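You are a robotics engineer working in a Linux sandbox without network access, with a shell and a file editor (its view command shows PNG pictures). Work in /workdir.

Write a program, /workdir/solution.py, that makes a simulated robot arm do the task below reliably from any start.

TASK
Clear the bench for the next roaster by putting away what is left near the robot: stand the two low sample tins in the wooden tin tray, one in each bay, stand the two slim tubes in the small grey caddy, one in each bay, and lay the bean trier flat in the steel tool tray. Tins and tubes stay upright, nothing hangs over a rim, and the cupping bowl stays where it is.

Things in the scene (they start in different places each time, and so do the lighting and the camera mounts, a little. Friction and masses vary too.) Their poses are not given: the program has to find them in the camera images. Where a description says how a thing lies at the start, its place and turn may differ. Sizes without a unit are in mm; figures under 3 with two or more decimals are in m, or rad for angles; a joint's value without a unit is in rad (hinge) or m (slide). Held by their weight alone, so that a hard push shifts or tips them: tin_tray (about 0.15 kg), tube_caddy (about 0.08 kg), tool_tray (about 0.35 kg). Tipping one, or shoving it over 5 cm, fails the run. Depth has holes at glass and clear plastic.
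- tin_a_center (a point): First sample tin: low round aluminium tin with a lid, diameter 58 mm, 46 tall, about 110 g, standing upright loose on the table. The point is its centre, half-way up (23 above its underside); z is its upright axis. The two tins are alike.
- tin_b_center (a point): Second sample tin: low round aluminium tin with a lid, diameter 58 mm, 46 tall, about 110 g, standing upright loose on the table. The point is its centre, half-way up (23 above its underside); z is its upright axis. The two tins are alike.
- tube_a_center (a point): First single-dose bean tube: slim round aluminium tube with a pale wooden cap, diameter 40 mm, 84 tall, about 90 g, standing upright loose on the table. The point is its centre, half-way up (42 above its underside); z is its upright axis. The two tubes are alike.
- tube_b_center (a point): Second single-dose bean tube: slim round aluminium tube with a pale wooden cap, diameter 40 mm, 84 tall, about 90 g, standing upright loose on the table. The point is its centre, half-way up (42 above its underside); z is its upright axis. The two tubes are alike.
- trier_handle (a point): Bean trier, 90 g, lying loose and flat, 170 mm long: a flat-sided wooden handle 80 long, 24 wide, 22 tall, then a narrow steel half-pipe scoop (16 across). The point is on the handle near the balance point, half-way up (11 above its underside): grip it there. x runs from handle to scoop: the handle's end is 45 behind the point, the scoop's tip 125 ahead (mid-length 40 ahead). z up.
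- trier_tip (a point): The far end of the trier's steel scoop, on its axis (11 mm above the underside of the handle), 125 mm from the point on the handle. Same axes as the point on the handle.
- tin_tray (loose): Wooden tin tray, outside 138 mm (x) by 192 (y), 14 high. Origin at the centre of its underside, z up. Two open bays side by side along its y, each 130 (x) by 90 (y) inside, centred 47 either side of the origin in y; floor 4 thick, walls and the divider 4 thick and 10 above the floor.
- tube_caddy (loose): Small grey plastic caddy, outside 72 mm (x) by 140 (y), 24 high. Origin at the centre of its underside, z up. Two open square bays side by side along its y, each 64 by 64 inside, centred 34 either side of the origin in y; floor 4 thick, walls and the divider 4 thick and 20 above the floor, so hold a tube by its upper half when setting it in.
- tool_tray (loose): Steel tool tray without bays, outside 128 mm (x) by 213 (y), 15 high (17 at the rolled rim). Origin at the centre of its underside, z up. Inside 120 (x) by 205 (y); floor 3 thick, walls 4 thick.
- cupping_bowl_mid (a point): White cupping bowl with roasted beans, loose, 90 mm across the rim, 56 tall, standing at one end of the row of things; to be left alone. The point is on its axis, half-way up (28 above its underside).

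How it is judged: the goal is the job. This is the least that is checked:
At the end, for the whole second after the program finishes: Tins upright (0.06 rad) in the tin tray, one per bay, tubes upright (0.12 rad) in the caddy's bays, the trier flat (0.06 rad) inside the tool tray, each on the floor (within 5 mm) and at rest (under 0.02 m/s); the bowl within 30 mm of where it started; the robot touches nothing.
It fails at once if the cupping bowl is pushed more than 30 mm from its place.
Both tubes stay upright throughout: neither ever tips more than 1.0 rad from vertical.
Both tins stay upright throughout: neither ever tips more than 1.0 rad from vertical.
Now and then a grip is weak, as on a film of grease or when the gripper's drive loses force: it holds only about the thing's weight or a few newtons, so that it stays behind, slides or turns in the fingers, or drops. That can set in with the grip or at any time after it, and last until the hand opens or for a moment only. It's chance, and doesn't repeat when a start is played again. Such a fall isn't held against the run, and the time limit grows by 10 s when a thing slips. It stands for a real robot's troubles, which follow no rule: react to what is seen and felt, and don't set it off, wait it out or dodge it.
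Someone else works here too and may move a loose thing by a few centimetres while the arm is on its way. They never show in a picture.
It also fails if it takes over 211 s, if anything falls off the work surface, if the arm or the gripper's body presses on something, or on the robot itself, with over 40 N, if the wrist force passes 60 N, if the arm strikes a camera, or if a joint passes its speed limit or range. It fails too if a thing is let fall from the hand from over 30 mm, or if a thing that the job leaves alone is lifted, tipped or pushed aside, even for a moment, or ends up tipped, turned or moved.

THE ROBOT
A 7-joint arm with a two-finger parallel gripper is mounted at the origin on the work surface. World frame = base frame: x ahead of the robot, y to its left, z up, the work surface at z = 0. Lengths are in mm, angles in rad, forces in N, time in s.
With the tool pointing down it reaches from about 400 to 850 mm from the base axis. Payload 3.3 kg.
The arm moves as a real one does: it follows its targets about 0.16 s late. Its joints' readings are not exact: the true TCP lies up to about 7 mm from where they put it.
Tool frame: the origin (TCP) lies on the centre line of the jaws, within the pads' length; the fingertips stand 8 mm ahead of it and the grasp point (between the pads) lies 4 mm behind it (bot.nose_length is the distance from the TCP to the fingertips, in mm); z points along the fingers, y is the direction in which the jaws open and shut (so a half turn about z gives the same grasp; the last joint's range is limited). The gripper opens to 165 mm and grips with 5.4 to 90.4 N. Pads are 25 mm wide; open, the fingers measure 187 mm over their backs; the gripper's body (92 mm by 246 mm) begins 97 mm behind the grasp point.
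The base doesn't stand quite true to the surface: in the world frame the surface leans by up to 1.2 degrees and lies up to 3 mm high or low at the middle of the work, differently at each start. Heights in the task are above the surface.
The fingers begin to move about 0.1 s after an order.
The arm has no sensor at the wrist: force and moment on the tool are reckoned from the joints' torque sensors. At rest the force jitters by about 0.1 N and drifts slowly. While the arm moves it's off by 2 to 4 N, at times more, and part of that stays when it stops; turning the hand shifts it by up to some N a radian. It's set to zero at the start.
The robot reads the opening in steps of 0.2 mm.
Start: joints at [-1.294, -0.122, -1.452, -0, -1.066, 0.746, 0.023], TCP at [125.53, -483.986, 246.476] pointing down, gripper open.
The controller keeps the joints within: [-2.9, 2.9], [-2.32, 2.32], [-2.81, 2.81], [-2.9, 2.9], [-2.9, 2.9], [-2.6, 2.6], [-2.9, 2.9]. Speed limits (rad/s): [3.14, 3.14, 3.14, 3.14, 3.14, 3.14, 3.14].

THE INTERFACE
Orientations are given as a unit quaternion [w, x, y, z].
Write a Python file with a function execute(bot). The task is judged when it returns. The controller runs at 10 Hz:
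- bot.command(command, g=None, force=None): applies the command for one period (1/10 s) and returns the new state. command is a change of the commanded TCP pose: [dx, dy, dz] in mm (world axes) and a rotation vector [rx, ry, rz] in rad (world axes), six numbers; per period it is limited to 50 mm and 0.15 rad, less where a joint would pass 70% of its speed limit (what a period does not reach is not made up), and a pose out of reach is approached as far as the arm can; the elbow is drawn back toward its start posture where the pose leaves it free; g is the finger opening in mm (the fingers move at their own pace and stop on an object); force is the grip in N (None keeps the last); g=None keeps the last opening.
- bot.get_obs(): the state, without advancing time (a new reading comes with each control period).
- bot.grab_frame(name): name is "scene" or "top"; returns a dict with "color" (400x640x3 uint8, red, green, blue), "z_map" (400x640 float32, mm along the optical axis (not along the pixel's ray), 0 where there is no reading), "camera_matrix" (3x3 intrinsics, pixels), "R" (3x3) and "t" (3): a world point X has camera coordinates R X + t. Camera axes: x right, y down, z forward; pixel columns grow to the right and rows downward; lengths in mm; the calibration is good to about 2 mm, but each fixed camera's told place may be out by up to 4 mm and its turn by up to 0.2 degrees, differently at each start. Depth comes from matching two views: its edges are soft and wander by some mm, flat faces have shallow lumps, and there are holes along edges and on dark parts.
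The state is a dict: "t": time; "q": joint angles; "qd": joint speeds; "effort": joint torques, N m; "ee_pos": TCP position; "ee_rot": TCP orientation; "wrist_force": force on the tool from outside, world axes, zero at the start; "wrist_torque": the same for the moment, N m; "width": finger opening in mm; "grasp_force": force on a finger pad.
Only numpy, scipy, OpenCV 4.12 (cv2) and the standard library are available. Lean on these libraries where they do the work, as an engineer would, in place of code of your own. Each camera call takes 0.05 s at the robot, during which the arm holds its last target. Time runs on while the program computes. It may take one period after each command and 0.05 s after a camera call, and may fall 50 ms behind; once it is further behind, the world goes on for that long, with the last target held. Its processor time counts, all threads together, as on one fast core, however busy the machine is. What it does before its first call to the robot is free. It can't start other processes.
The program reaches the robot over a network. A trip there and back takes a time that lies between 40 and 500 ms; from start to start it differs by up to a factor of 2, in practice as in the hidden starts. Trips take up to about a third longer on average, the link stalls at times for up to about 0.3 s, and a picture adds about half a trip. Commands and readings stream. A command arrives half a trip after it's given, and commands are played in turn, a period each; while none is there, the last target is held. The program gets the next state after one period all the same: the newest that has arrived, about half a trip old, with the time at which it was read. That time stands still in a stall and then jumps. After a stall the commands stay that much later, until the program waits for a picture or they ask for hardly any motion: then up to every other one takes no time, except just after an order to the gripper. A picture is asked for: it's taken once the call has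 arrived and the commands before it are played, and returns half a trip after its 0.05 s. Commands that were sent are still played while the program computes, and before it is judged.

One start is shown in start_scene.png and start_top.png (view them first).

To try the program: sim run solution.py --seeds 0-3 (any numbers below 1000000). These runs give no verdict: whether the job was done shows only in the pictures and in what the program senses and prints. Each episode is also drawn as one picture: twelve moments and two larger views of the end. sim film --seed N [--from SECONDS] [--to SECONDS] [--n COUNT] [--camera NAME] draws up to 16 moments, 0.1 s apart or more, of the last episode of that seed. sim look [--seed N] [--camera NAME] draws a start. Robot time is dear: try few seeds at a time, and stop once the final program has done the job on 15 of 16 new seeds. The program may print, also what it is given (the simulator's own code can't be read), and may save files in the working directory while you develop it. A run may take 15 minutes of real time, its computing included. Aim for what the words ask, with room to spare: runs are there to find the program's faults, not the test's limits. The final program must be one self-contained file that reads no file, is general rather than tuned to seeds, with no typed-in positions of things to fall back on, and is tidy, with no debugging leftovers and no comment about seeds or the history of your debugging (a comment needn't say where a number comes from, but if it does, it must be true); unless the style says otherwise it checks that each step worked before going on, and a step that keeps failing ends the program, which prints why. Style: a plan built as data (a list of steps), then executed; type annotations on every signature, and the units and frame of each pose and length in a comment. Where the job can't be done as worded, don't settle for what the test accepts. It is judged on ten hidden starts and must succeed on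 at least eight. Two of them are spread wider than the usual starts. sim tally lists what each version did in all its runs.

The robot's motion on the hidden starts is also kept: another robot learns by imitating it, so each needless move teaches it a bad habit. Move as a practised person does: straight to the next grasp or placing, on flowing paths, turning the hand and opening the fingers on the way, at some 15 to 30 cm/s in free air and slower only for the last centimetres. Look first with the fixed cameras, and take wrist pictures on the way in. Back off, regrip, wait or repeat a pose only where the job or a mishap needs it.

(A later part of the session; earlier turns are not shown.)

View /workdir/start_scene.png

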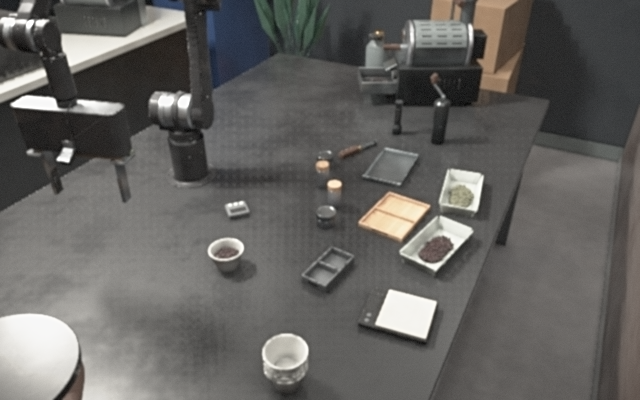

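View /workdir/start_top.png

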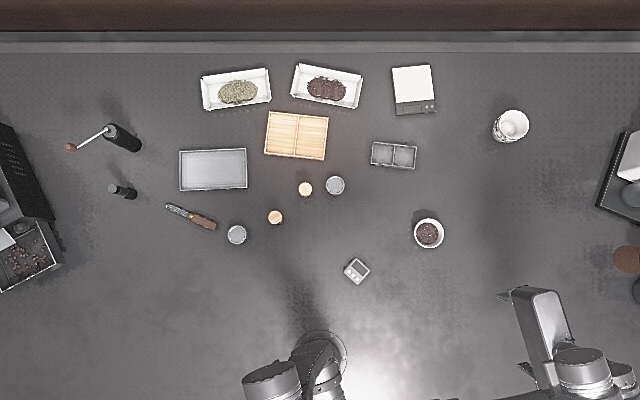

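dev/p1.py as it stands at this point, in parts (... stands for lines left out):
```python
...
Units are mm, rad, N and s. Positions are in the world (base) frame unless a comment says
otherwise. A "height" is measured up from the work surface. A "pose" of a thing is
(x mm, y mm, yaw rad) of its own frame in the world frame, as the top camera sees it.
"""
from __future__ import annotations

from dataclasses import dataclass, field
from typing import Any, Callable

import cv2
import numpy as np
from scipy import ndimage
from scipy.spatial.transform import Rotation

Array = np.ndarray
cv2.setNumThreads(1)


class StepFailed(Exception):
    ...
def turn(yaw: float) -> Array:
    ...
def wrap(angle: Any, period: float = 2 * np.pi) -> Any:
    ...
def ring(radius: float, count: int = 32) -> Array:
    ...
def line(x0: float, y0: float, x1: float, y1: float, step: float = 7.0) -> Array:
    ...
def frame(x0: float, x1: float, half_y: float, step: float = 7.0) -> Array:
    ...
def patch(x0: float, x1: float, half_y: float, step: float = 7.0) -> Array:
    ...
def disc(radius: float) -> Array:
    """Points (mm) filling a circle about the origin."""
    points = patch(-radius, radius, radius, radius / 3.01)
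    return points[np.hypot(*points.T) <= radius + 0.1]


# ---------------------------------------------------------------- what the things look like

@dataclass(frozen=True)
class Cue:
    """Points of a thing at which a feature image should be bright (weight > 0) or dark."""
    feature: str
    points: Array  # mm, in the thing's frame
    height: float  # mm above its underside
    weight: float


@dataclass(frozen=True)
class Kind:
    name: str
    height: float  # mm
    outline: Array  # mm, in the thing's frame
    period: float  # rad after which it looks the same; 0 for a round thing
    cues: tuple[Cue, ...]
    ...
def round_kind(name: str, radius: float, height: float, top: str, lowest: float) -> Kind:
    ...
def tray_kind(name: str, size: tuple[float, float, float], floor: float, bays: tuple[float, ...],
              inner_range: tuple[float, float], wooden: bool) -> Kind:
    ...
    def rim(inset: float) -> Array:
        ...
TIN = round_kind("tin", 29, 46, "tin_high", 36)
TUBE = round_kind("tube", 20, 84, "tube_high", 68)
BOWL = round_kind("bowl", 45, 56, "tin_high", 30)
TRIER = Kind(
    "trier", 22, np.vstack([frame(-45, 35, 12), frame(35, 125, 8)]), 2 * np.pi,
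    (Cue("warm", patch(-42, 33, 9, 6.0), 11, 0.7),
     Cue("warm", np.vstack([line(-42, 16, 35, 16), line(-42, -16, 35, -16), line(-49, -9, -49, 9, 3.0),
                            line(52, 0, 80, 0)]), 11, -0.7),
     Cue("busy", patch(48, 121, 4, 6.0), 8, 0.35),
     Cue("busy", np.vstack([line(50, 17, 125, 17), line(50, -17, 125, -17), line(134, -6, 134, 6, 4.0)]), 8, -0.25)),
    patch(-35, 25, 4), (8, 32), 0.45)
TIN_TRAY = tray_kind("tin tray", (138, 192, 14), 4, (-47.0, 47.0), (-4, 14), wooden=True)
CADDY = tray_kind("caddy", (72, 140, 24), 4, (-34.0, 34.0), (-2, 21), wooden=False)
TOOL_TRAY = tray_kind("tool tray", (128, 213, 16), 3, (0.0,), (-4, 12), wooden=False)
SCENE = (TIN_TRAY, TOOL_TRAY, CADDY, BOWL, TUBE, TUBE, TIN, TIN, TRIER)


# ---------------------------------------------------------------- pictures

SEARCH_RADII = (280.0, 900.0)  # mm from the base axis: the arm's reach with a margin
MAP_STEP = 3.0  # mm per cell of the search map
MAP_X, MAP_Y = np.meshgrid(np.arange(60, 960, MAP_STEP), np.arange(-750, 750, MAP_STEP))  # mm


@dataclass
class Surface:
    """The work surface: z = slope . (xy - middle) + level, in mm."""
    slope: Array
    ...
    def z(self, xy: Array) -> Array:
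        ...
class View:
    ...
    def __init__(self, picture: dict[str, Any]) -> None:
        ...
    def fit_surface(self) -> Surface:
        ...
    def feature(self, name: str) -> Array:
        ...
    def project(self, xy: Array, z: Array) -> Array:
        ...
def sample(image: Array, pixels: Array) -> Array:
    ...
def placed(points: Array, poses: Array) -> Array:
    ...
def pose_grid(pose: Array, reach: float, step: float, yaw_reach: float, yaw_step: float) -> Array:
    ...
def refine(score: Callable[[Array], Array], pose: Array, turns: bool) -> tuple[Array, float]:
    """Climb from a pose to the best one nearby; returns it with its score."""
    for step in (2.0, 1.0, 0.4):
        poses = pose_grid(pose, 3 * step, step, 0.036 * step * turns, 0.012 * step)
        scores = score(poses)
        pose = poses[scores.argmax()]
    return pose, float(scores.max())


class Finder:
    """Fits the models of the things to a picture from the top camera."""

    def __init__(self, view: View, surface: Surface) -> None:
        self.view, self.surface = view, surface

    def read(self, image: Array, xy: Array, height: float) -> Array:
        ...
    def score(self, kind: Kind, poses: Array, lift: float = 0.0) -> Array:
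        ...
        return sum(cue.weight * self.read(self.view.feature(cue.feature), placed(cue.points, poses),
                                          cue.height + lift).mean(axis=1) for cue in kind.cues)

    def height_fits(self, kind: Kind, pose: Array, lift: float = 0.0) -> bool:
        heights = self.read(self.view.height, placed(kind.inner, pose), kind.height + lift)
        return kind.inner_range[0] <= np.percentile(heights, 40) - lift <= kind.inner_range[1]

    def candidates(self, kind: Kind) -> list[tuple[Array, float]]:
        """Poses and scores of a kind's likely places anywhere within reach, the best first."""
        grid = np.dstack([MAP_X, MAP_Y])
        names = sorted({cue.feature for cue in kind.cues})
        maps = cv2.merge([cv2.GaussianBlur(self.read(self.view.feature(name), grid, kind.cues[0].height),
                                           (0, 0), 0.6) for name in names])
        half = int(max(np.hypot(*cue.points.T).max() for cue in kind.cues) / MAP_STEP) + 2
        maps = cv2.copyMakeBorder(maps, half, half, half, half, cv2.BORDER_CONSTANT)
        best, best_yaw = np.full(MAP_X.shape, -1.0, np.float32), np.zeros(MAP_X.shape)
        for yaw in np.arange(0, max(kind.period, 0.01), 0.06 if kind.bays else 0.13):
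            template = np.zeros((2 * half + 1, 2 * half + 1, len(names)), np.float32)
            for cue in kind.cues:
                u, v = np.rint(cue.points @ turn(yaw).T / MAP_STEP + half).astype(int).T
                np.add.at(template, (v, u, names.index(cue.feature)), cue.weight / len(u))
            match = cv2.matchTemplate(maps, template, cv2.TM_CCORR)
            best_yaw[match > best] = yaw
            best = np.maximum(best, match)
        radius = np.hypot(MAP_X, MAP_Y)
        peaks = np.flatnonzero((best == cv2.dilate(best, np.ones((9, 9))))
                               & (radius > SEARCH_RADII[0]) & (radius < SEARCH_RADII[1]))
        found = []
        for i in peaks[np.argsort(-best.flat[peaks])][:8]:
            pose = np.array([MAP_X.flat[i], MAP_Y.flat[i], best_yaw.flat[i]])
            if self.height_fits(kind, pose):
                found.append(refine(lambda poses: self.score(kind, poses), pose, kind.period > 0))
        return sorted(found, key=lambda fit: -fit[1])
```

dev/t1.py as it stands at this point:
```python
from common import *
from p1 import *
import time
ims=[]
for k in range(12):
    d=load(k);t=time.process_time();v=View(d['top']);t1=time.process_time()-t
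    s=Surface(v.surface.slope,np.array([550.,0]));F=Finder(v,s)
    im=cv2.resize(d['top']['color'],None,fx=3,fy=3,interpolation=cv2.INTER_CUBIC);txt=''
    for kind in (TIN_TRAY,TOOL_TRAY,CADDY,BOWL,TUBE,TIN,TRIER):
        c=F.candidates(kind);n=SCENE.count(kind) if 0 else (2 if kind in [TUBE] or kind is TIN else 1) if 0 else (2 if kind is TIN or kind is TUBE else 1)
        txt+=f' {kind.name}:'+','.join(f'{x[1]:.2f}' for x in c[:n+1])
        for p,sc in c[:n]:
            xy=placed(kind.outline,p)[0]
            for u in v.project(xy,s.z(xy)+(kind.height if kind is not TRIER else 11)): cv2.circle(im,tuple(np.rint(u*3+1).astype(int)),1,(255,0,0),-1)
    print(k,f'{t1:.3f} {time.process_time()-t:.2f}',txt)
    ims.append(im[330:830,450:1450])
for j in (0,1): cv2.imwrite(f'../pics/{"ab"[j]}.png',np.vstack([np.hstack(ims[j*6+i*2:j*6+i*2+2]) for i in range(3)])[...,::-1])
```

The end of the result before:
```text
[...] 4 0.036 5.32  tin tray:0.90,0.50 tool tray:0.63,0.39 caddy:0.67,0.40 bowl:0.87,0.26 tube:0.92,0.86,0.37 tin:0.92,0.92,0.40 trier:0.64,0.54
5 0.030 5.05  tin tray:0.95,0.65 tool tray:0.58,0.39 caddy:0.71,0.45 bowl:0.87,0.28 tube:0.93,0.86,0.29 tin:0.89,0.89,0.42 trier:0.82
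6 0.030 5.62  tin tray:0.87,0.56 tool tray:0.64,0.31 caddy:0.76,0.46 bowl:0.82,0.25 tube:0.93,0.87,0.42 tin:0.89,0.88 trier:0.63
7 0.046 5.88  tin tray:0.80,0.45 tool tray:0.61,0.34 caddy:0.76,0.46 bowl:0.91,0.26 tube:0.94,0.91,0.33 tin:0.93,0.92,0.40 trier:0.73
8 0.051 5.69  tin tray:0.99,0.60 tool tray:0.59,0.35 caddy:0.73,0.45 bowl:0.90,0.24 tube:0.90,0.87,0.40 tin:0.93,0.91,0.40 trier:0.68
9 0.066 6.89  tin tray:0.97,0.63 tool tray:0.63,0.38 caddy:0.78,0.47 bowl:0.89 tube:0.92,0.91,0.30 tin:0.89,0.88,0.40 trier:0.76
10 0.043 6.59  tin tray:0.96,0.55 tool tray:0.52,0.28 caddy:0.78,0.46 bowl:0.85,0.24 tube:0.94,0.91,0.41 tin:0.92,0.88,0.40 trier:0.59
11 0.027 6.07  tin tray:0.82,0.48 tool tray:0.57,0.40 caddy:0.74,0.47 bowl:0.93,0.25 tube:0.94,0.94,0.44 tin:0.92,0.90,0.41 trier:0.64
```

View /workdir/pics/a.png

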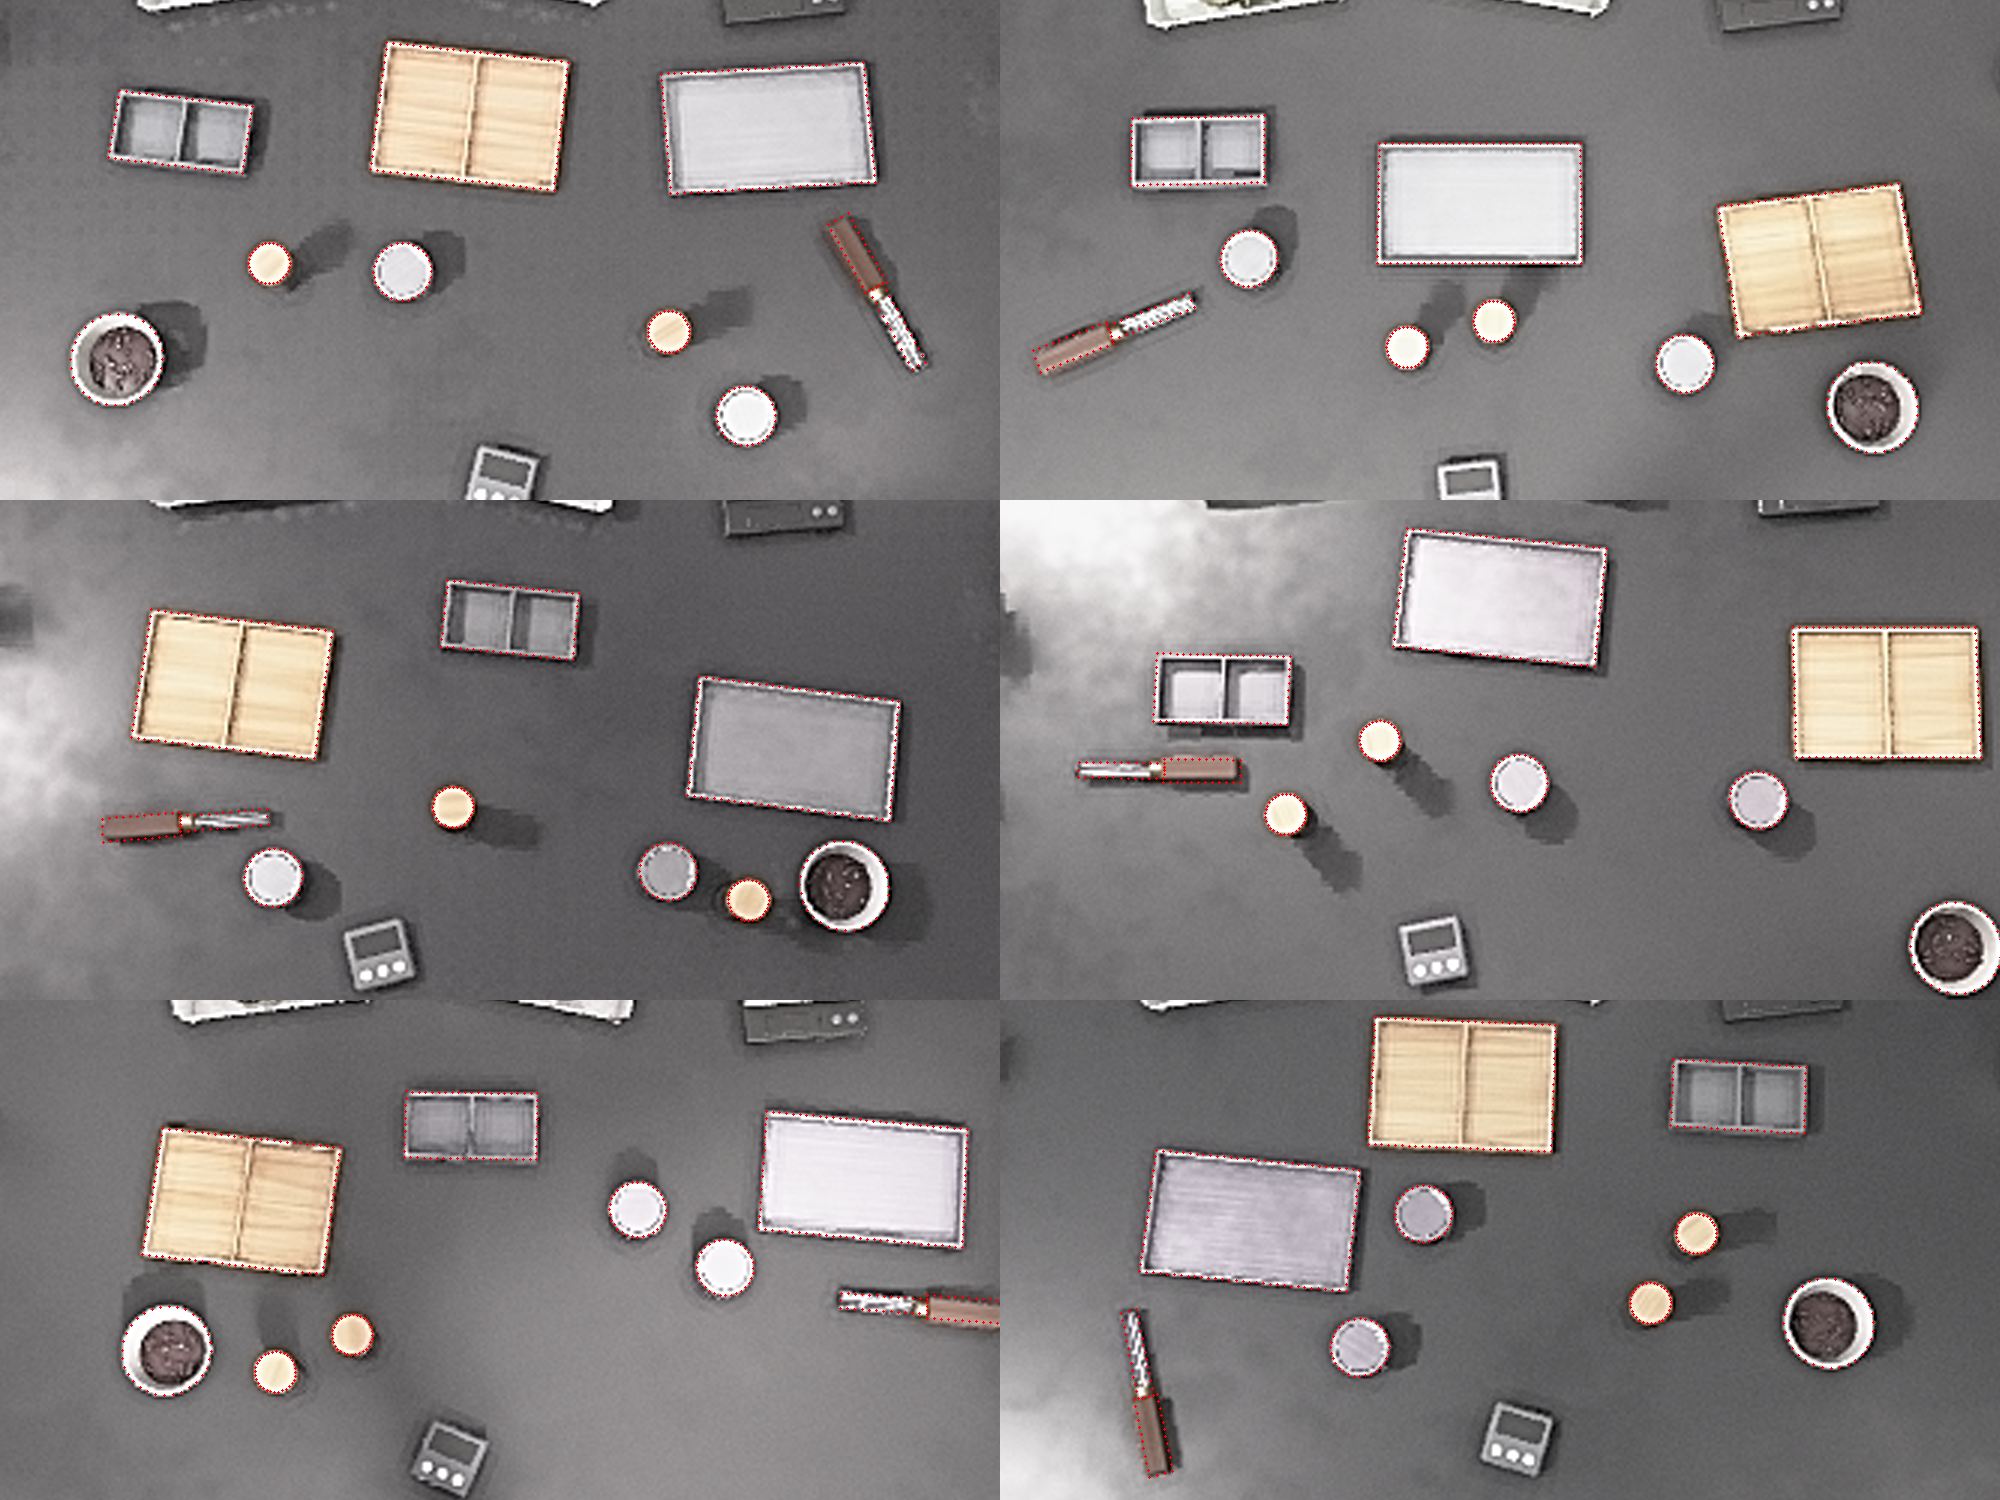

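```bash
cd /workdir/dev; python3 - <<'E'
s=open('p1.py').read()
a=s.index("    def candidates(")
s=s[:a]+'''    def candidates(self, kind: Kind, count: int) -> list[tuple[Array, float]]:
        """Poses and scores of up to count likely places of a kind within reach, the best first."""
        grid = np.dstack([MAP_X, MAP_Y])
        names = sorted({cue.feature for cue in kind.cues})
        spectra = [fft.rfft2(self.read(cv2.GaussianBlur(self.view.feature(name), (0, 0), 0.7), grid,
                                       kind.cues[0].height)) for name in names]
        best, best_yaw = np.full(MAP_X.shape, -1.0, np.float32), np.zeros(MAP_X.shape)
        for yaw, template in templates(kind):
            match = fft.irfft2(sum(a * b for a, b in zip(spectra, template)), MAP_X.shape)
            best_yaw[match > best] = yaw
            best = np.maximum(best, match)
        radius = np.hypot(MAP_X, MAP_Y)
        peaks = np.flatnonzero((best == cv2.dilate(best, np.ones((7, 7))))
                               & (radius > SEARCH_RADII[0]) & (radius < SEARCH_RADII[1]))
        poses = np.c_[MAP_X.flat[peaks], MAP_Y.flat[peaks], best_yaw.flat[peaks]][np.argsort(-best.flat[peaks])]
        poses = [pose for pose in poses[:12] if self.height_fits(kind, pose)][:count]
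        fits = [refine(lambda p: self.score(kind, p), pose, kind.period > 0) for pose in poses]
        return sorted(fits, key=lambda fit: -fit[1])
'''
s=s.replace('''class Finder:''','''@cache
def templates(kind: Kind) -> list[tuple[float, list[Array]]]:
    """For each yaw (rad), the spectra with which a kind's cues are matched on the search map."""
    names = sorted({cue.feature for cue in kind.cues})
    result = []
    for yaw in np.arange(0, max(kind.period, 0.01), 0.08 if kind.bays else 0.16):
        images = np.zeros((len(names), *MAP_X.shape), np.float32)
        for cue in kind.cues:
            u, v = np.rint(-cue.points @ turn(yaw).T / MAP_STEP).astype(int).T
            np.add.at(images, (names.index(cue.feature), v, u), cue.weight / len(u))
        result.append((yaw, list(fft.rfft2(images))))
    return result


class Finder:''')
s=s.replace("from scipy import ndimage","from scipy import fft, ndimage").replace("from typing","from functools import cache\nfrom typing")
s=s.replace("@dataclass(frozen=True)\nclass Kind","@dataclass(frozen=True, eq=False)\nclass Kind")
s=s.replace("MAP_STEP = 3.0","MAP_STEP = 4.0").replace("np.arange(60, 960, MAP_STEP), np.arange(-750, 750, MAP_STEP)","np.arange(60, 960, MAP_STEP), np.arange(-768, 768, MAP_STEP)")
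s=s.replace('''    for step in (2.0, 1.0, 0.4):
        poses = pose_grid(pose, 3 * step, step, 0.036 * step * turns, 0.012 * step)''','''    for step in (2.0, 1.2, 0.5):
        poses = pose_grid(pose, 2.3 * step, step, 0.028 * step * turns, 0.014 * step)''')
open('p1.py','w').write(s)
t=open('t1.py').read()
t=t.replace("c=F.candidates(kind);n=SCENE.count(kind) if 0 else (2 if kind in [TUBE] or kind is TIN else 1) if 0 else (2 if kind is TIN or kind is TUBE else 1)","n=SCENE.count(kind);c=F.candidates(kind,n+2)")
open('t1.py','w').write(t)
E
python3 t1.py
cat > x1.py <<'E'

import pickle, os, time
def execute(bot):
    for k in set(SCENE): templates(k)
    log=[];pics=[]
    o=bot.get_obs()
    cur=np.r_[o['ee_pos'],0.]; R=Rotation.from_quat(np.roll(o['ee_rot'],-1)); xa=R.apply([1,0,0]); cur[3]=np.arctan2(-xa[1],-xa[0])
    st={'cur':cur,'R':R,'o':o}
    def step(p,g=None,f=None,tag=''):
        Rn=Rotation.from_euler('z',p[3]+np.pi)*Rotation.from_euler('x',np.pi)
        o=bot.command(np.r_[p[:3]-st['cur'][:3],(Rn*st['R'].inv()).as_rotvec()],g,f)
        st.update(cur=p.copy(),R=Rn,o=o);log.append((tag,p.copy(),g,o))
    def go(wps,g=None,tag=''):
        P=[st['cur']];T=[0]
        for p,v in wps:
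            p=np.array(p,float);T.append(T[-1]+max(np.linalg.norm(p[:3]-P[-1][:3])/v,abs(p[3]-P[-1][3])/1.2,1e-3));P.append(p)
        P=np.array(P);t=np.arange(-5,int(T[-1]*10)+7)*.1
        Q=np.c_[[np.interp(t,T,P[:,i]) for i in range(4)]].T
        r=np.hypot(*Q[:,:2].T);Q[:,:2]*=(np.maximum(r,min(410,r[0],r[-1]))/r)[:,None]
        w=np.hanning(7)[1:-1];Q=np.c_[[np.convolve(Q[:,i],w/w.sum(),'valid') for i in range(4)]].T
        for q in Q[2:]: step(q,g,15,tag)
    def pic(tag):
        pics.append((tag,st['cur'].copy(),bot.get_obs()['t'],bot.grab_frame('scene'),bot.grab_frame('top')))
    def hold(n,g=None,tag=''):
        for _ in range(n): step(st['cur'],g,15,tag)
    pic('start')
    v=View(pics[0][4]);s=Surface(v.surface.slope,np.array([550.,0]));F=Finder(v,s)
    f={k:[c[0] for c in F.candidates(k,SCENE.count(k)+1)[:SCENE.count(k)]] for k in set(SCENE)}
    jobs=[(TIN,0,TIN_TRAY,30,84),(TIN,1,TIN_TRAY,30,84),(TUBE,0,CADDY,56,64),(TUBE,1,CADDY,56,64),(TRIER,0,TOOL_TRAY,19,50)]
    tg=[]
    try:
      for k,i,c,gh,op in jobs:
        p=f[k][i];az=np.arctan2(p[1],p[0])
        if k is TRIER: yaw=az+wrap(p[2]-az,np.pi)
        else:
            ob=np.vstack([placed(kk.outline,q)[0] for kk in (TIN,TUBE,BOWL,TRIER) for q in f[kk] if q is not p])
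            ys=az+np.linspace(-1.5,1.5,21)
            yaw=max(ys,key=lambda y:min(30,min(np.hypot(*(ob-p[:2]-sg*turn(y)[:,1]*(op/2+5)).T).min() for sg in (1,-1)))-abs(y-az))
        z=s.z(p[:2])+gh-4;cur=st['cur']
        go([([*cur[:2],max(cur[2],135),cur[3]],200),([*p[:2],135,yaw],280)],op,'toitem');pic('item')
        go([([*p[:2],z+12,yaw],160),([*p[:2],z,yaw],50)],None,'down');hold(12,0,'close')
        cp=f[c][0];b=cp[:2]+turn(cp[2])@[0,c.bays[i]];az=np.arctan2(b[1],b[0]);y2=yaw+wrap(cp[2]+np.pi/2-yaw,np.pi)
        if k is TRIER: b=b-40*turn(p[2]+y2-yaw)[:,0]
        tg.append((k.name,p,yaw,b,y2))
        go([([*p[:2],z+115,yaw],200),([*b,z+115,y2],280)],None,'carry');pic('bay')
        z=s.z(b)+gh-4+c.floor
        go([([*b,z+10,y2],160),([*b,z-3,y2],20)],None,'set');hold(6,None,'rest');hold(8,op-6,'open')
        f[k][i]=np.r_[b,0]
      cur=st['cur'];go([([*cur[:2],200,cur[3]],200),([250,-480,250,cur[3]],280)],None,'away');pic('end')
    finally:
      n=len(os.listdir('/workdir/runs'));print('run',n)
      pickle.dump(dict(log=log,pics=pics,tg=tg),open(f'/workdir/runs/{n}.pkl','wb'))
E
mkdir -p ../runs; cat p1.py x1.py > e1.py; cd ..; time sim run dev/e1.py --seeds 0
```

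```text
0 0.065 1.07  tin tray:0.91,0.61 tool tray:0.60,0.41 caddy:0.77,0.46 bowl:0.89,0.22 tube:0.92,0.89,0.36 tin:0.91,0.86,0.39 trier:0.66
1 0.086 0.45  tin tray:0.89,0.49 tool tray:0.29,0.23 caddy:0.67,0.44 bowl:0.88,0.46 tube:0.95,0.89,0.32 tin:0.94,0.87,0.39 trier:0.61,0.40
2 0.037 0.37  tin tray:0.90,0.61 tool tray:0.63,0.38 caddy:0.76,0.47 bowl:0.90,0.24 tube:0.94,0.86,0.32 tin:0.90,0.85,0.39 trier:0.74,0.44
3 0.037 0.40  tin tray:0.96,0.55 tool tray:0.59,0.38 caddy:0.70,0.46 bowl:0.88,0.24 tube:0.94,0.88,0.40 tin:0.90,0.88,0.39 trier:0.76
4 0.039 0.50  tin tray:0.90,0.58 tool tray:0.50,0.39 caddy:0.67,0.41 bowl:0.87,0.26 tube:0.92,0.86,0.35 tin:0.92,0.92,0.35 trier:0.64,0.54
5 0.032 0.49  tin tray:0.95,0.65 tool tray:0.58,0.38 caddy:0.72,0.44 bowl:0.87,0.23 tube:0.93,0.87,0.34 tin:0.89,0.88,0.42 trier:0.82,0.52
6 0.046 0.40  tin tray:0.86,0.56 tool tray:0.64,0.40 caddy:0.76,0.46 bowl:0.82,0.23 tube:0.93,0.87,0.41 tin:0.89,0.88,0.19 trier:0.62
7 0.049 0.44  tin tray:0.80,0.51 tool tray:0.60,0.34 caddy:0.76,0.57 bowl:0.91,0.27 tube:0.94,0.91,0.33 tin:0.93,0.92,0.40 trier:0.73
8 0.027 0.38  tin tray:0.99,0.62 tool tray:0.59,0.38 caddy:0.73,0.45 bowl:0.90,0.23 tube:0.90,0.87,0.40 tin:0.93,0.92,0.40 trier:0.68,0.40
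9 0.036 0.36  tin tray:0.97,0.54 tool tray:0.63,0.39 caddy:0.78,0.45 bowl:0.89,0.11 tube:0.92,0.91,0.30 tin:0.89,0.88,0.42 trier:0.76
10 0.046 0.41  tin tray:0.96,0.63 tool tray:0.52,0.28 caddy:0.78,0.46 bowl:0.85,0.24 tube:0.94,0.91,0.41 tin:0.92,0.88,0.40 trier:0.59,0.40
11 0.046 0.43  tin tray:0.82,0.48 tool tray:0.57,0.37 caddy:0.74,0.47 bowl:0.93,0.18 tube:0.94,0.94,0.44 tin:0.92,0.90,0.41 trier:0.64,0.40
seed 0: ran (69.44 s, 0.11 s of it while the program computed)
  peaks (forces smoothed over 0.04 s; joint_speed as a share of its limit): {'wrist_N': 14.69, 'joint_speed': 0.45}
  printed:
    run 0
seed 0 drawn, picture: /workdir/pics/film_25_0.png
1 run

real	2m39.271s
user	0m0.040s
sys	0m0.026s
```

View /workdir/pics/film_25_0.png

```bash
cd /workdir/dev; cat > l1.py <<'E'
import pickle,sys,numpy as np
d=pickle.load(open(f'../runs/{sys.argv[1]}.pkl','rb'))
for i,(tag,p,g,o) in list(enumerate(d['log']))[int(sys.argv[2]):int(sys.argv[3])]:
    print(i,tag,f"{o['t']:.2f}",p[:3].round(1),g,(o['ee_pos']-p[:3]).round(1),'F',o['wrist_force'].round(1),'w',round(o['width'],1),round(o['grasp_force'],1),o['q'][6].round(2))
E
python3 l1.py 0 0 125
```

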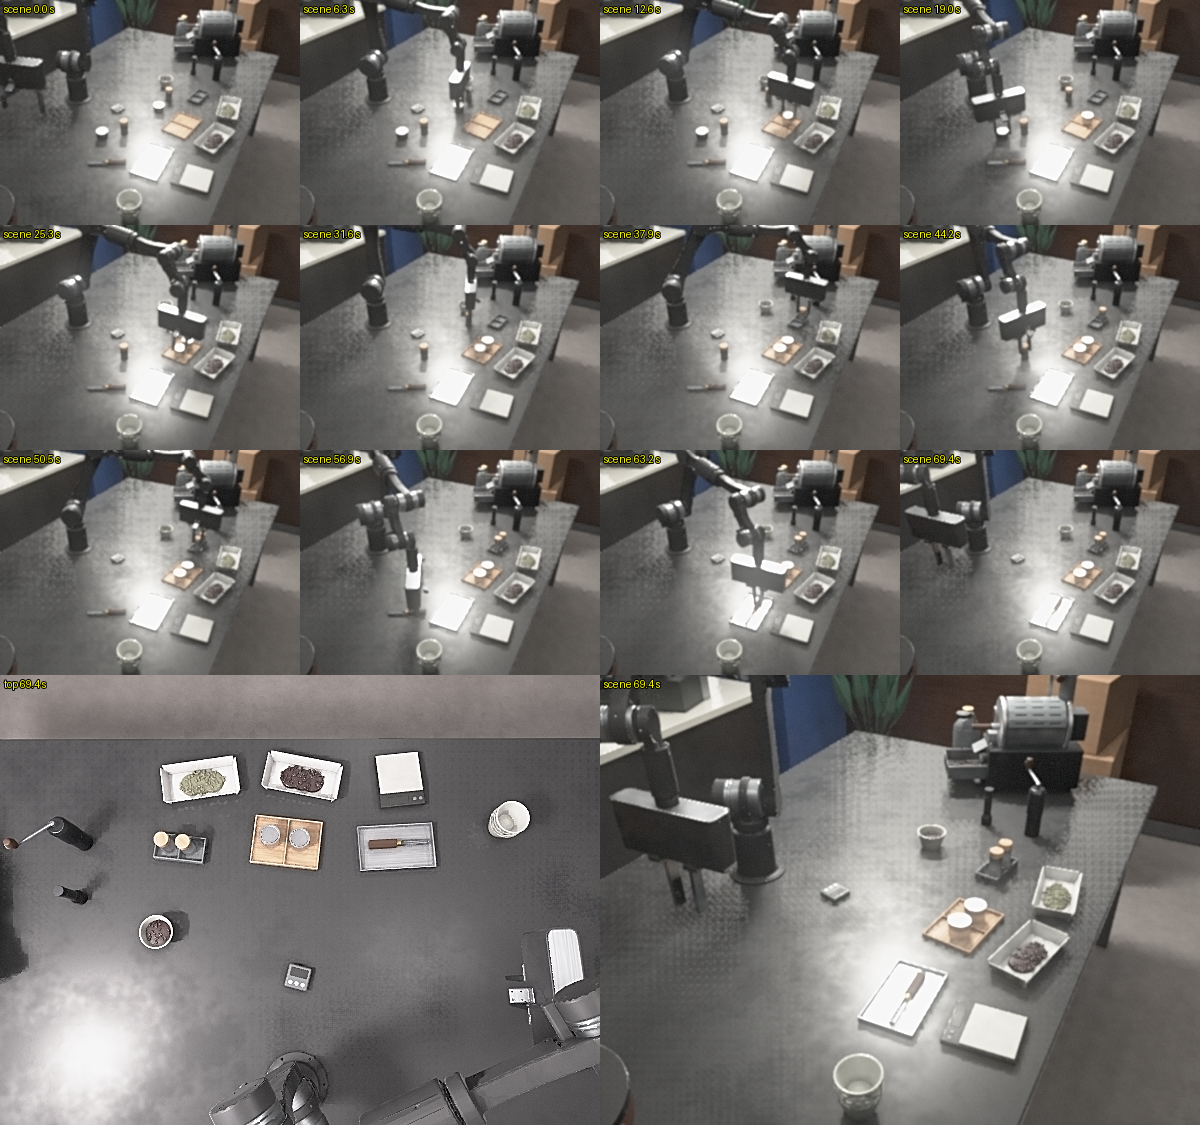

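```text
0 toitem 0.87 [ 127.8 -479.4  243.5] 84 [-1.2 -1.9  0.4] F [ 0.  -0.5 -0.2] w 165.2 0.0 0.02
1 toitem 0.96 [ 132.7 -471.6  242.1] 84 [-6.1 -9.6  1.8] F [-0.  -0.5  0. ] w 165.2 0.0 0.02
2 toitem 1.02 [ 142.5 -456.2  239.1] 84 [-16.  -25.1   4.8] F [ 0.2 -0.5 -0.2] w 165.2 0.0 0.02
3 toitem 1.12 [ 156.1 -434.8  235.1] 84 [-29.5 -46.7   9.1] F [-0.1 -0.6 -0.7] w 158.0 0.0 0.02
4 toitem 1.27 [ 170.9 -411.5  230.7] 84 [-42.1 -66.4  13.6] F [-1.5 -2.2  0.7] w 121.4 0.0 0.02
5 toitem 1.36 [ 186.1 -388.7  226.3] 84 [-50.6 -80.7  16.6] F [-2.8 -2.3 -0. ] w 97.2 0.0 0.01
6 toitem 1.47 [ 202.3 -367.4  221.8] 84 [-54.8 -83.1  18. ] F [-2.1 -1.9 -0.1] w 85.3 0.0 0.0
7 toitem 1.54 [ 220.5 -348.5  217.4] 84 [-62.9 -86.1  19.7] F [-2.7 -2.1 -0.6] w 84.2 0.0 -0.01
8 toitem 1.62 [ 240.7 -331.3  213. ] 84 [-71.6 -83.3  20.7] F [-1.7  0.3 -0.5] w 84.1 0.0 -0.02
9 toitem 1.75 [ 261.9 -314.   208.6] 84 [-73.6 -73.   19.8] F [-2.6  0.1 -1.9] w 83.9 0.0 -0.03
10 toitem 1.82 [ 283.1 -294.9  204.2] 84 [-82.3 -76.5  20.9] F [-2.2 -0.8  0. ] w 83.9 0.0 -0.03
11 toitem 1.94 [ 303.6 -273.6  199.8] 84 [-81.6 -75.8  20.2] F [-3.2 -0.  -0.4] w 83.9 0.0 -0.03
12 toitem 2.02 [ 322.9 -250.4  195.3] 84 [-84.4 -84.4  20.9] F [-3.2  0.1 -1.8] w 83.9 0.0 -0.03
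13 toitem 2.12 [ 340.8 -225.5  190.9] 84 [-81.6 -91.5  20.8] F [-4.5 -1.1 -1.9] w 83.9 0.0 -0.02
14 toitem 2.27 [ 356.7 -199.3  186.5] 84 [-68.9 -89.4  18.8] F [-5.5 -1.3 -0.5] w 83.9 0.0 -0.01
15 toitem 2.37 [ 370.6 -172.2  182.1] 84 [ -67.9 -100.3   19.8] F [-4.7 -2.5 -1.7] w 83.9 0.0 -0.0
16 toitem 2.42 [ 382.3 -144.7  177.7] 84 [ -70.3 -117.2   22.1] F [-6.  -3.8  0. ] w 83.9 0.0 0.01
17 toitem 2.55 [ 391.7 -117.3  173.2] 84 [ -57.6 -115.4   21.2] F [-3.9 -2.3 -0.4] w 83.9 0.0 0.02
18 toitem 2.66 [398.9 -90.3 168.8] 84 [ -47.4 -114.7   20.9] F [-5.2 -2.1 -0.6] w 83.9 0.0 0.04
19 toitem 2.74 [405.2 -64.2 164.4] 84 [ -41.6 -118.3   21.6] F [-5.  -1.9 -0.7] w 83.9 0.0 0.05
20 toitem 2.87 [413.1 -39.2 160. ] 84 [ -34.1 -108.4   20.5] F [-5.  -3.3 -0.4] w 83.9 0.0 0.06
21 toitem 2.92 [424.3 -15.2 155.6] 84 [ -40.3 -118.7   22.7] F [-3.9 -0.9 -0.7] w 83.9 0.0 0.07
22 toitem 3.06 [438.2   8.3 151.1] 84 [ -42.9 -103.9   21.1] F [-2.7 -2.3 -1.1] w 83.9 0.0 0.08
23 toitem 3.12 [453.1  31.6 146.7] 84 [ -53.4 -109.8   23.1] F [-5.8 -3.9 -1.5] w 83.9 0.0 0.08
24 toitem 3.25 [467.5  54.2 142.4] 84 [ -58.2 -101.    22.1] F [-5.4 -3.3  1.2] w 83.9 0.0 0.08
25 toitem 3.35 [479.8  73.6 138.8] 84 [-61.9 -96.2  19.7] F [-7.2 -4.3 -0.5] w 83.9 0.0 0.08
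26 toitem 3.42 [488.   86.5 136.3] 84 [-60.8 -91.5  18.6] F [-6.9 -4.  -1. ] w 83.9 0.0 0.08
27 toitem 3.50 [491.7  92.2 135.2] 84 [-54.  -79.8  16.4] F [-6.7 -2.5 -0.5] w 83.9 0.0 0.07
28 toitem 3.62 [492.5  93.5 135. ] 84 [-37.5 -54.5  11.6] F [-6.5 -5.  -2. ] w 83.9 0.0 0.06
29 toitem 3.75 [492.5  93.5 135. ] 84 [-19.3 -27.8   6.5] F [-5.7 -2.6 -2.5] w 83.9 0.0 0.04
30 down 4.66 [492.5  93.5 133.7] None [-1.4 -2.9  3.9] F [-6.7 -3.6 -0.6] w 83.9 0.0 0.02
31 down 4.73 [492.5  93.5 128.3] None [-1.3 -2.8  9.2] F [-6.7 -3.5 -0.5] w 83.9 0.0 0.02
32 down 4.84 [492.5  93.5 117.7] None [-1.2 -2.8 19.9] F [-6.8 -3.4 -0.5] w 83.9 0.0 0.02
33 down 4.93 [492.5  93.5 103. ] None [-0.7 -2.7 34.5] F [-7.  -3.1 -0.9] w 83.9 0.0 0.02
34 down 5.05 [492.5  93.5  87. ] None [ 1.1 -2.3 48.9] F [-6.5 -3.4  1.2] w 83.9 0.0 0.02
35 down 5.11 [492.5  93.5  71. ] None [ 1.2 -2.3 61.3] F [-6.9 -3.3  1.4] w 83.9 0.0 0.02
36 down 5.26 [492.5  93.5  55.9] None [ 0.  -2.5 59.2] F [-5.8 -4.1  1.7] w 83.9 0.0 0.02
37 down 5.36 [492.5  93.5  43.6] None [-0.4 -2.6 57. ] F [-6.  -2.8  1.7] w 83.9 0.0 0.02
38 down 5.44 [492.5  93.5  35.2] None [-0.7 -2.7 52.3] F [-5.7 -4.8  1.3] w 83.9 0.0 0.02
39 down 5.56 [492.5  93.5  30.5] None [-1.  -2.7 38.9] F [-6.2 -2.8  0.6] w 83.9 0.0 0.02
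40 down 5.65 [492.5  93.5  28.2] None [-1.2 -2.8 28.3] F [-6.5 -3.3  0.4] w 83.9 0.0 0.02
41 down 5.74 [492.5  93.5  27.3] None [-1.3 -2.8 18.9] F [-5.2 -3.2  1. ] w 83.9 0.0 0.02
42 down 5.85 [492.5  93.5  27.1] None [-1.2 -2.8 10.9] F [-5.6 -2.1 -0.1] w 83.9 0.0 0.02
43 down 5.93 [492.5  93.5  27.1] None [-1.1 -2.8  7.1] F [-5.4 -3.5  0.2] w 83.9 0.0 0.02
44 close 6.02 [492.5  93.5  27.1] 0 [-1.  -2.7  4.9] F [-5.8 -2.7  0.4] w 83.9 0.0 0.02
45 close 6.16 [492.5  93.5  27.1] 0 [-0.8 -2.7  3.3] F [-5.8 -2.3 -0.1] w 83.9 0.0 0.02
46 close 6.25 [492.5  93.5  27.1] 0 [-0.8 -2.7  3. ] F [-5.5 -2.7 -0. ] w 83.9 0.0 0.02
47 close 6.35 [492.5  93.5  27.1] 0 [-0.8 -2.7  2.8] F [-5.4 -2.4  0.1] w 81.0 0.0 0.02
48 close 6.46 [492.5  93.5  27.1] 0 [-0.9 -2.7  2.7] F [-5.7 -1.9  0.2] w 57.8 14.9 0.02
49 close 6.56 [492.5  93.5  27.1] 0 [-0.8 -2.6  2.7] F [-5.8 -2.7  0.7] w 57.8 15.0 0.03
50 close 6.61 [492.5  93.5  27.1] 0 [-0.8 -2.6  2.7] F [-5.8 -2.6  0.7] w 57.8 15.0 0.03
51 close 6.74 [492.5  93.5  27.1] 0 [-0.8 -2.6  2.7] F [-6.  -2.6  1.5] w 57.8 15.0 0.03
52 close 6.86 [492.5  93.5  27.1] 0 [-0.8 -2.6  2.7] F [-6.2 -2.6  1.9] w 57.8 15.0 0.03
53 close 6.95 [492.5  93.5  27.1] 0 [-0.8 -2.6  2.7] F [-6.2 -2.6  2.3] w 57.8 15.0 0.03
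54 close 7.04 [492.5  93.5  27.1] 0 [-0.8 -2.6  2.7] F [-6.3 -2.7  2.3] w 57.8 15.0 0.02
55 close 7.13 [492.5  93.5  27.1] 0 [-0.8 -2.6  2.7] F [-6.4 -2.6  2.7] w 57.8 15.0 0.02
56 carry 7.23 [492.5  93.5  28.8] None [-0.8 -2.6  1.1] F [-6.3 -2.5  2.9] w 57.8 15.0 0.02
57 carry 7.31 [492.5  93.5  35.4] None [-0.8 -2.6 -5.6] F [-6.2 -2.7  3. ] w 57.8 15.0 0.02
58 carry 7.46 [492.5  93.5  48.8] None [ -0.7  -2.6 -19. ] F [-6.4 -2.8  3.5] w 57.8 15.0 0.02
59 carry 7.55 [492.5  93.5  67.1] None [ -0.7  -2.6 -37.3] F [-5.5 -2.5  2.9] w 57.8 15.0 0.02
60 carry 7.65 [492.5  93.5  87.1] None [ -0.8  -2.6 -57.2] F [-5.1 -2.5 -1.9] w 57.8 15.0 0.02
61 carry 7.75 [492.8  93.5 106.7] None [ -4.3  -3.2 -71.8] F [-4.4 -2.5 -4.7] w 57.8 15.0 0.02
62 carry 7.85 [495.3  93.2 123.8] None [ -6.5  -2.9 -75.8] F [-5.1 -3.2 -3.7] w 57.8 15.0 0.02
63 carry 7.95 [502.1  92.4 135.4] None [-11.5  -1.7 -69. ] F [-6.9 -3.1 -3.4] w 57.8 15.0 0.02
64 carry 8.06 [514.2  91.1 140.8] None [-22.4  -0.2 -52.5] F [-4.9 -2.8 -3.4] w 57.8 15.0 0.02
65 carry 8.16 [529.6  89.3 142.1] None [-36.8   1.8 -34.3] F [-5.7 -3.4 -3.5] w 57.8 15.0 0.01
66 carry 8.24 [546.2  87.5 142.1] None [-51.    3.6 -20. ] F [-7.1 -3.7 -3.3] w 57.8 15.0 -0.0
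67 carry 8.33 [562.7  85.6 142.1] None [-61.7   4.9  -7. ] F [-7.2 -4.3 -0.3] w 57.8 15.0 -0.05
68 carry 8.46 [579.2  83.8 142.1] None [-65.9   5.    2.1] F [-7.6 -3.8 -1.6] w 57.8 15.0 -0.16
69 carry 8.52 [595.7  81.9 142.1] None [-74.3   6.    3.9] F [-8.3 -4.7 -1.3] w 57.8 15.0 -0.22
70 carry 8.62 [612.2  80.  142.1] None [-74.1   5.9   5.1] F [-8.5 -5.3 -2.4] w 57.8 15.0 -0.35
71 carry 8.75 [628.7  78.2 142.1] None [-70.4   5.5   5.3] F [-6.8 -4.3 -2.4] w 57.8 15.0 -0.51
72 carry 8.83 [644.2  76.4 142.1] None [-72.2   5.7   5.3] F [-7.7 -5.4 -1.6] w 57.8 15.0 -0.62
73 carry 8.94 [656.4  75.1 142.1] None [-66.5   5.1   5.4] F [-9.  -6.7 -1.5] w 57.8 15.0 -0.76
74 carry 9.05 [663.4  74.3 142.1] None [-55.7   3.9   5.4] F [-7.9 -7.1 -2.6] w 57.8 15.0 -0.9
75 carry 9.15 [665.9  74.  142.1] None [-41.9   2.3   5.4] F [-5.9 -6.1 -1.3] w 57.8 15.0 -1.02
76 carry 9.26 [666.3  74.  142.1] None [-25.5   0.6   5.3] F [-5.9 -7.5 -0.2] w 57.8 15.0 -1.15
77 carry 9.36 [666.3  74.  142.1] None [-12.3  -0.7   5.2] F [-3.  -6.7 -2.4] w 57.8 15.0 -1.24
78 set 10.22 [666.3  74.  140.8] None [-1.4 -2.8  4. ] F [-4.3 -8.8 -0.2] w 57.8 15.0 -1.33
79 set 10.32 [666.3  74.  135.4] None [-1.2 -2.8  9.3] F [-4.3 -8.9  0. ] w 57.8 15.0 -1.33
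80 set 10.38 [666.3  74.  124.8] None [-1.2 -2.8 19.9] F [-4.4 -8.9 -0. ] w 57.8 15.0 -1.33
81 set 10.46 [666.3  74.  110.1] None [-1.  -2.7 34.6] F [-4.3 -8.6 -0.3] w 57.8 15.0 -1.33
82 set 10.63 [666.3  74.   94.1] None [ 0.9 -2.5 49.4] F [-4.  -8.9  1. ] w 57.8 15.0 -1.33
83 set 10.71 [666.3  74.   78.1] None [ 1.1 -2.5 61.3] F [-3.9 -8.5  2.1] w 57.8 15.0 -1.33
84 set 10.82 [666.3  74.   62.9] None [ 0.4 -2.6 65. ] F [-4.  -8.6  1.6] w 57.8 15.0 -1.33
85 set 10.92 [666.3  74.   50.4] None [-0.3 -2.7 62.8] F [-3.5 -7.7 -0.8] w 57.8 15.0 -1.33
86 set 11.02 [666.3  74.   42.3] None [-0.8 -2.7 55. ] F [-3.7 -8.6 -0.5] w 57.8 15.0 -1.33
87 set 11.13 [666.3  74.   38. ] None [-1.  -2.8 40.7] F [-4.7 -8.6 -0.1] w 57.8 15.0 -1.33
88 set 11.23 [666.3  74.   35.7] None [-1.2 -2.8 28.7] F [-4.5 -8.3 -1. ] w 57.8 15.0 -1.33
89 set 11.31 [666.3  74.   33.7] None [-1.4 -2.8 21.7] F [-4.4 -8.1 -1.2] w 57.8 15.0 -1.33
90 set 11.43 [666.3  74.   31.7] None [-1.3 -2.8 13.6] F [-3.7 -7.9 -1.5] w 57.8 15.0 -1.33
91 set 11.53 [666.3  74.   29.9] None [-1.1 -2.7 11.1] F [-4.  -7.7 -0.2] w 57.8 15.0 -1.33
92 set 11.62 [666.3  74.   28.7] None [-0.8 -2.7 10. ] F [-4.3 -7.6  0.1] w 57.8 15.0 -1.33
93 set 11.69 [666.3  74.   28.2] None [-0.7 -2.7  9.2] F [-3.9 -8.1  0.2] w 57.8 15.0 -1.33
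94 set 11.82 [666.3  74.   28. ] None [-0.8 -2.7  6.6] F [-3.1 -8.  -0.3] w 57.8 15.0 -1.33
95 set 11.93 [666.3  74.   28. ] None [-0.8 -2.8  4.9] F [-2.6 -8.7  3.1] w 57.8 15.0 -1.33
96 rest 11.98 [666.3  74.   28. ] None [-0.7 -2.8  4.8] F [-3.2 -8.8  4.4] w 57.8 15.0 -1.33
97 rest 12.12 [666.3  74.   28. ] None [-0.4 -2.7  4.8] F [-4.  -8.6  7. ] w 57.8 15.0 -1.33
98 rest 12.22 [666.3  74.   28. ] None [-0.3 -2.7  4.8] F [-4.3 -8.3  7. ] w 57.8 15.0 -1.33
99 rest 12.29 [666.3  74.   28. ] None [-0.2 -2.7  4.8] F [-4.6 -8.2  7.1] w 57.8 15.0 -1.33
100 rest 12.41 [666.3  74.   28. ] None [-0.1 -2.6  4.8] F [-4.9 -8.1  7.2] w 57.8 15.0 -1.33
101 rest 12.52 [666.3  74.   28. ] None [-0.  -2.6  4.8] F [-4.5 -8.1  7.2] w 57.8 15.0 -1.33
102 open 12.62 [666.3  74.   28. ] 78 [ 0.  -2.6  4.8] F [-4.6 -8.1  7.3] w 57.8 15.0 -1.33
103 open 12.70 [666.3  74.   28. ] 78 [ 0.1 -2.6  4.8] F [-4.6 -8.   7.4] w 57.8 15.0 -1.33
104 open 12.79 [666.3  74.   28. ] 78 [ 0.1 -2.6  4.8] F [-4.5 -7.8  7.4] w 57.8 15.0 -1.33
105 open 12.93 [666.3  74.   28. ] 78 [ 0.8 -2.5  3.9] F [-3.1 -8.2  0. ] w 65.0 0.0 -1.33
106 open 13.03 [666.3  74.   28. ] 78 [ 0.1 -2.6  2.8] F [-2.9 -8.5  0.4] w 76.4 0.0 -1.33
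107 open 13.09 [666.3  74.   28. ] 78 [-0.2 -2.7  2.5] F [-2.4 -8.3  0.5] w 77.5 0.0 -1.33
108 open 13.22 [666.3  74.   28. ] 78 [-0.7 -2.7  2.3] F [-2.5 -8.6  0.5] w 77.9 0.0 -1.33
109 open 13.32 [666.3  74.   28. ] 78 [-0.9 -2.7  2.2] F [-2.8 -8.9  0.4] w 77.9 0.0 -1.33
110 toitem 13.43 [666.3  74.   29.7] 84 [-1.1 -2.8  0.5] F [-3.3 -8.5  0.4] w 77.9 0.0 -1.33
111 toitem 13.51 [666.3  74.   36.4] 84 [-1.2 -2.8 -6.1] F [-3.4 -8.4  0.5] w 77.9 0.0 -1.33
112 toitem 13.62 [666.3  74.   49.7] 84 [ -1.3  -2.8 -19.5] F [-3.3 -8.5  0.4] w 77.9 0.0 -1.33
113 toitem 13.72 [666.3  74.   68. ] 84 [ -1.5  -2.8 -37.9] F [-3.1 -8.4  0.2] w 81.0 0.0 -1.33
114 toitem 13.82 [666.3  74.   88. ] 84 [ -2.7  -2.9 -57.3] F [-2.9 -8.1 -1.6] w 83.6 0.0 -1.33
115 toitem 13.91 [665.3  73.  106.9] 84 [ -2.6  -2.  -71.3] F [-4.6 -7.8 -2.7] w 83.9 0.0 -1.33
116 toitem 14.00 [660.7  68.4 122. ] 84 [  2.8   2.6 -74.4] F [-3.1 -7.2 -3.1] w 83.9 0.0 -1.33
117 toitem 14.09 [650.5  58.2 131. ] 84 [ 14.2  13.  -66.8] F [-4.8 -8.2 -2.5] w 83.9 0.0 -1.33
118 toitem 14.23 [635.2  42.8 134.4] 84 [ 30.4  28.5 -41.8] F [-5.2 -7.6 -1.4] w 83.9 0.0 -1.33
119 toitem 14.31 [617.1  24.7 135. ] 84 [ 48.1  45.6 -28.5] F [-4.  -7.1 -1.7] w 83.9 0.0 -1.32
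120 toitem 14.43 [598.6   6.2 135. ] 84 [60.5 57.6 -9.8] F [-3.1 -7.3 -2.1] w 83.9 0.0 -1.29
121 toitem 14.53 [580.1 -12.4 135. ] 84 [69.6 65.6  0.6] F [-3.2 -6.5  0.2] w 83.9 0.0 -1.23
122 toitem 14.57 [561.5 -31.  135. ] 84 [83.5 79.5  2.4] F [-3.2 -6.6 -0.4] w 83.9 0.0 -1.21
123 toitem 14.73 [543.  -49.5 135. ] 84 [73.8 70.1  6. ] F [-3.7 -6.2 -0.7] w 83.9 0.0 -1.07
124 toitem 14.81 [524.4 -68.1 135. ] 84 [77.6 74.9  6.3] F [-4.  -5.6  1.3] w 83.9 0.0 -1.0
```

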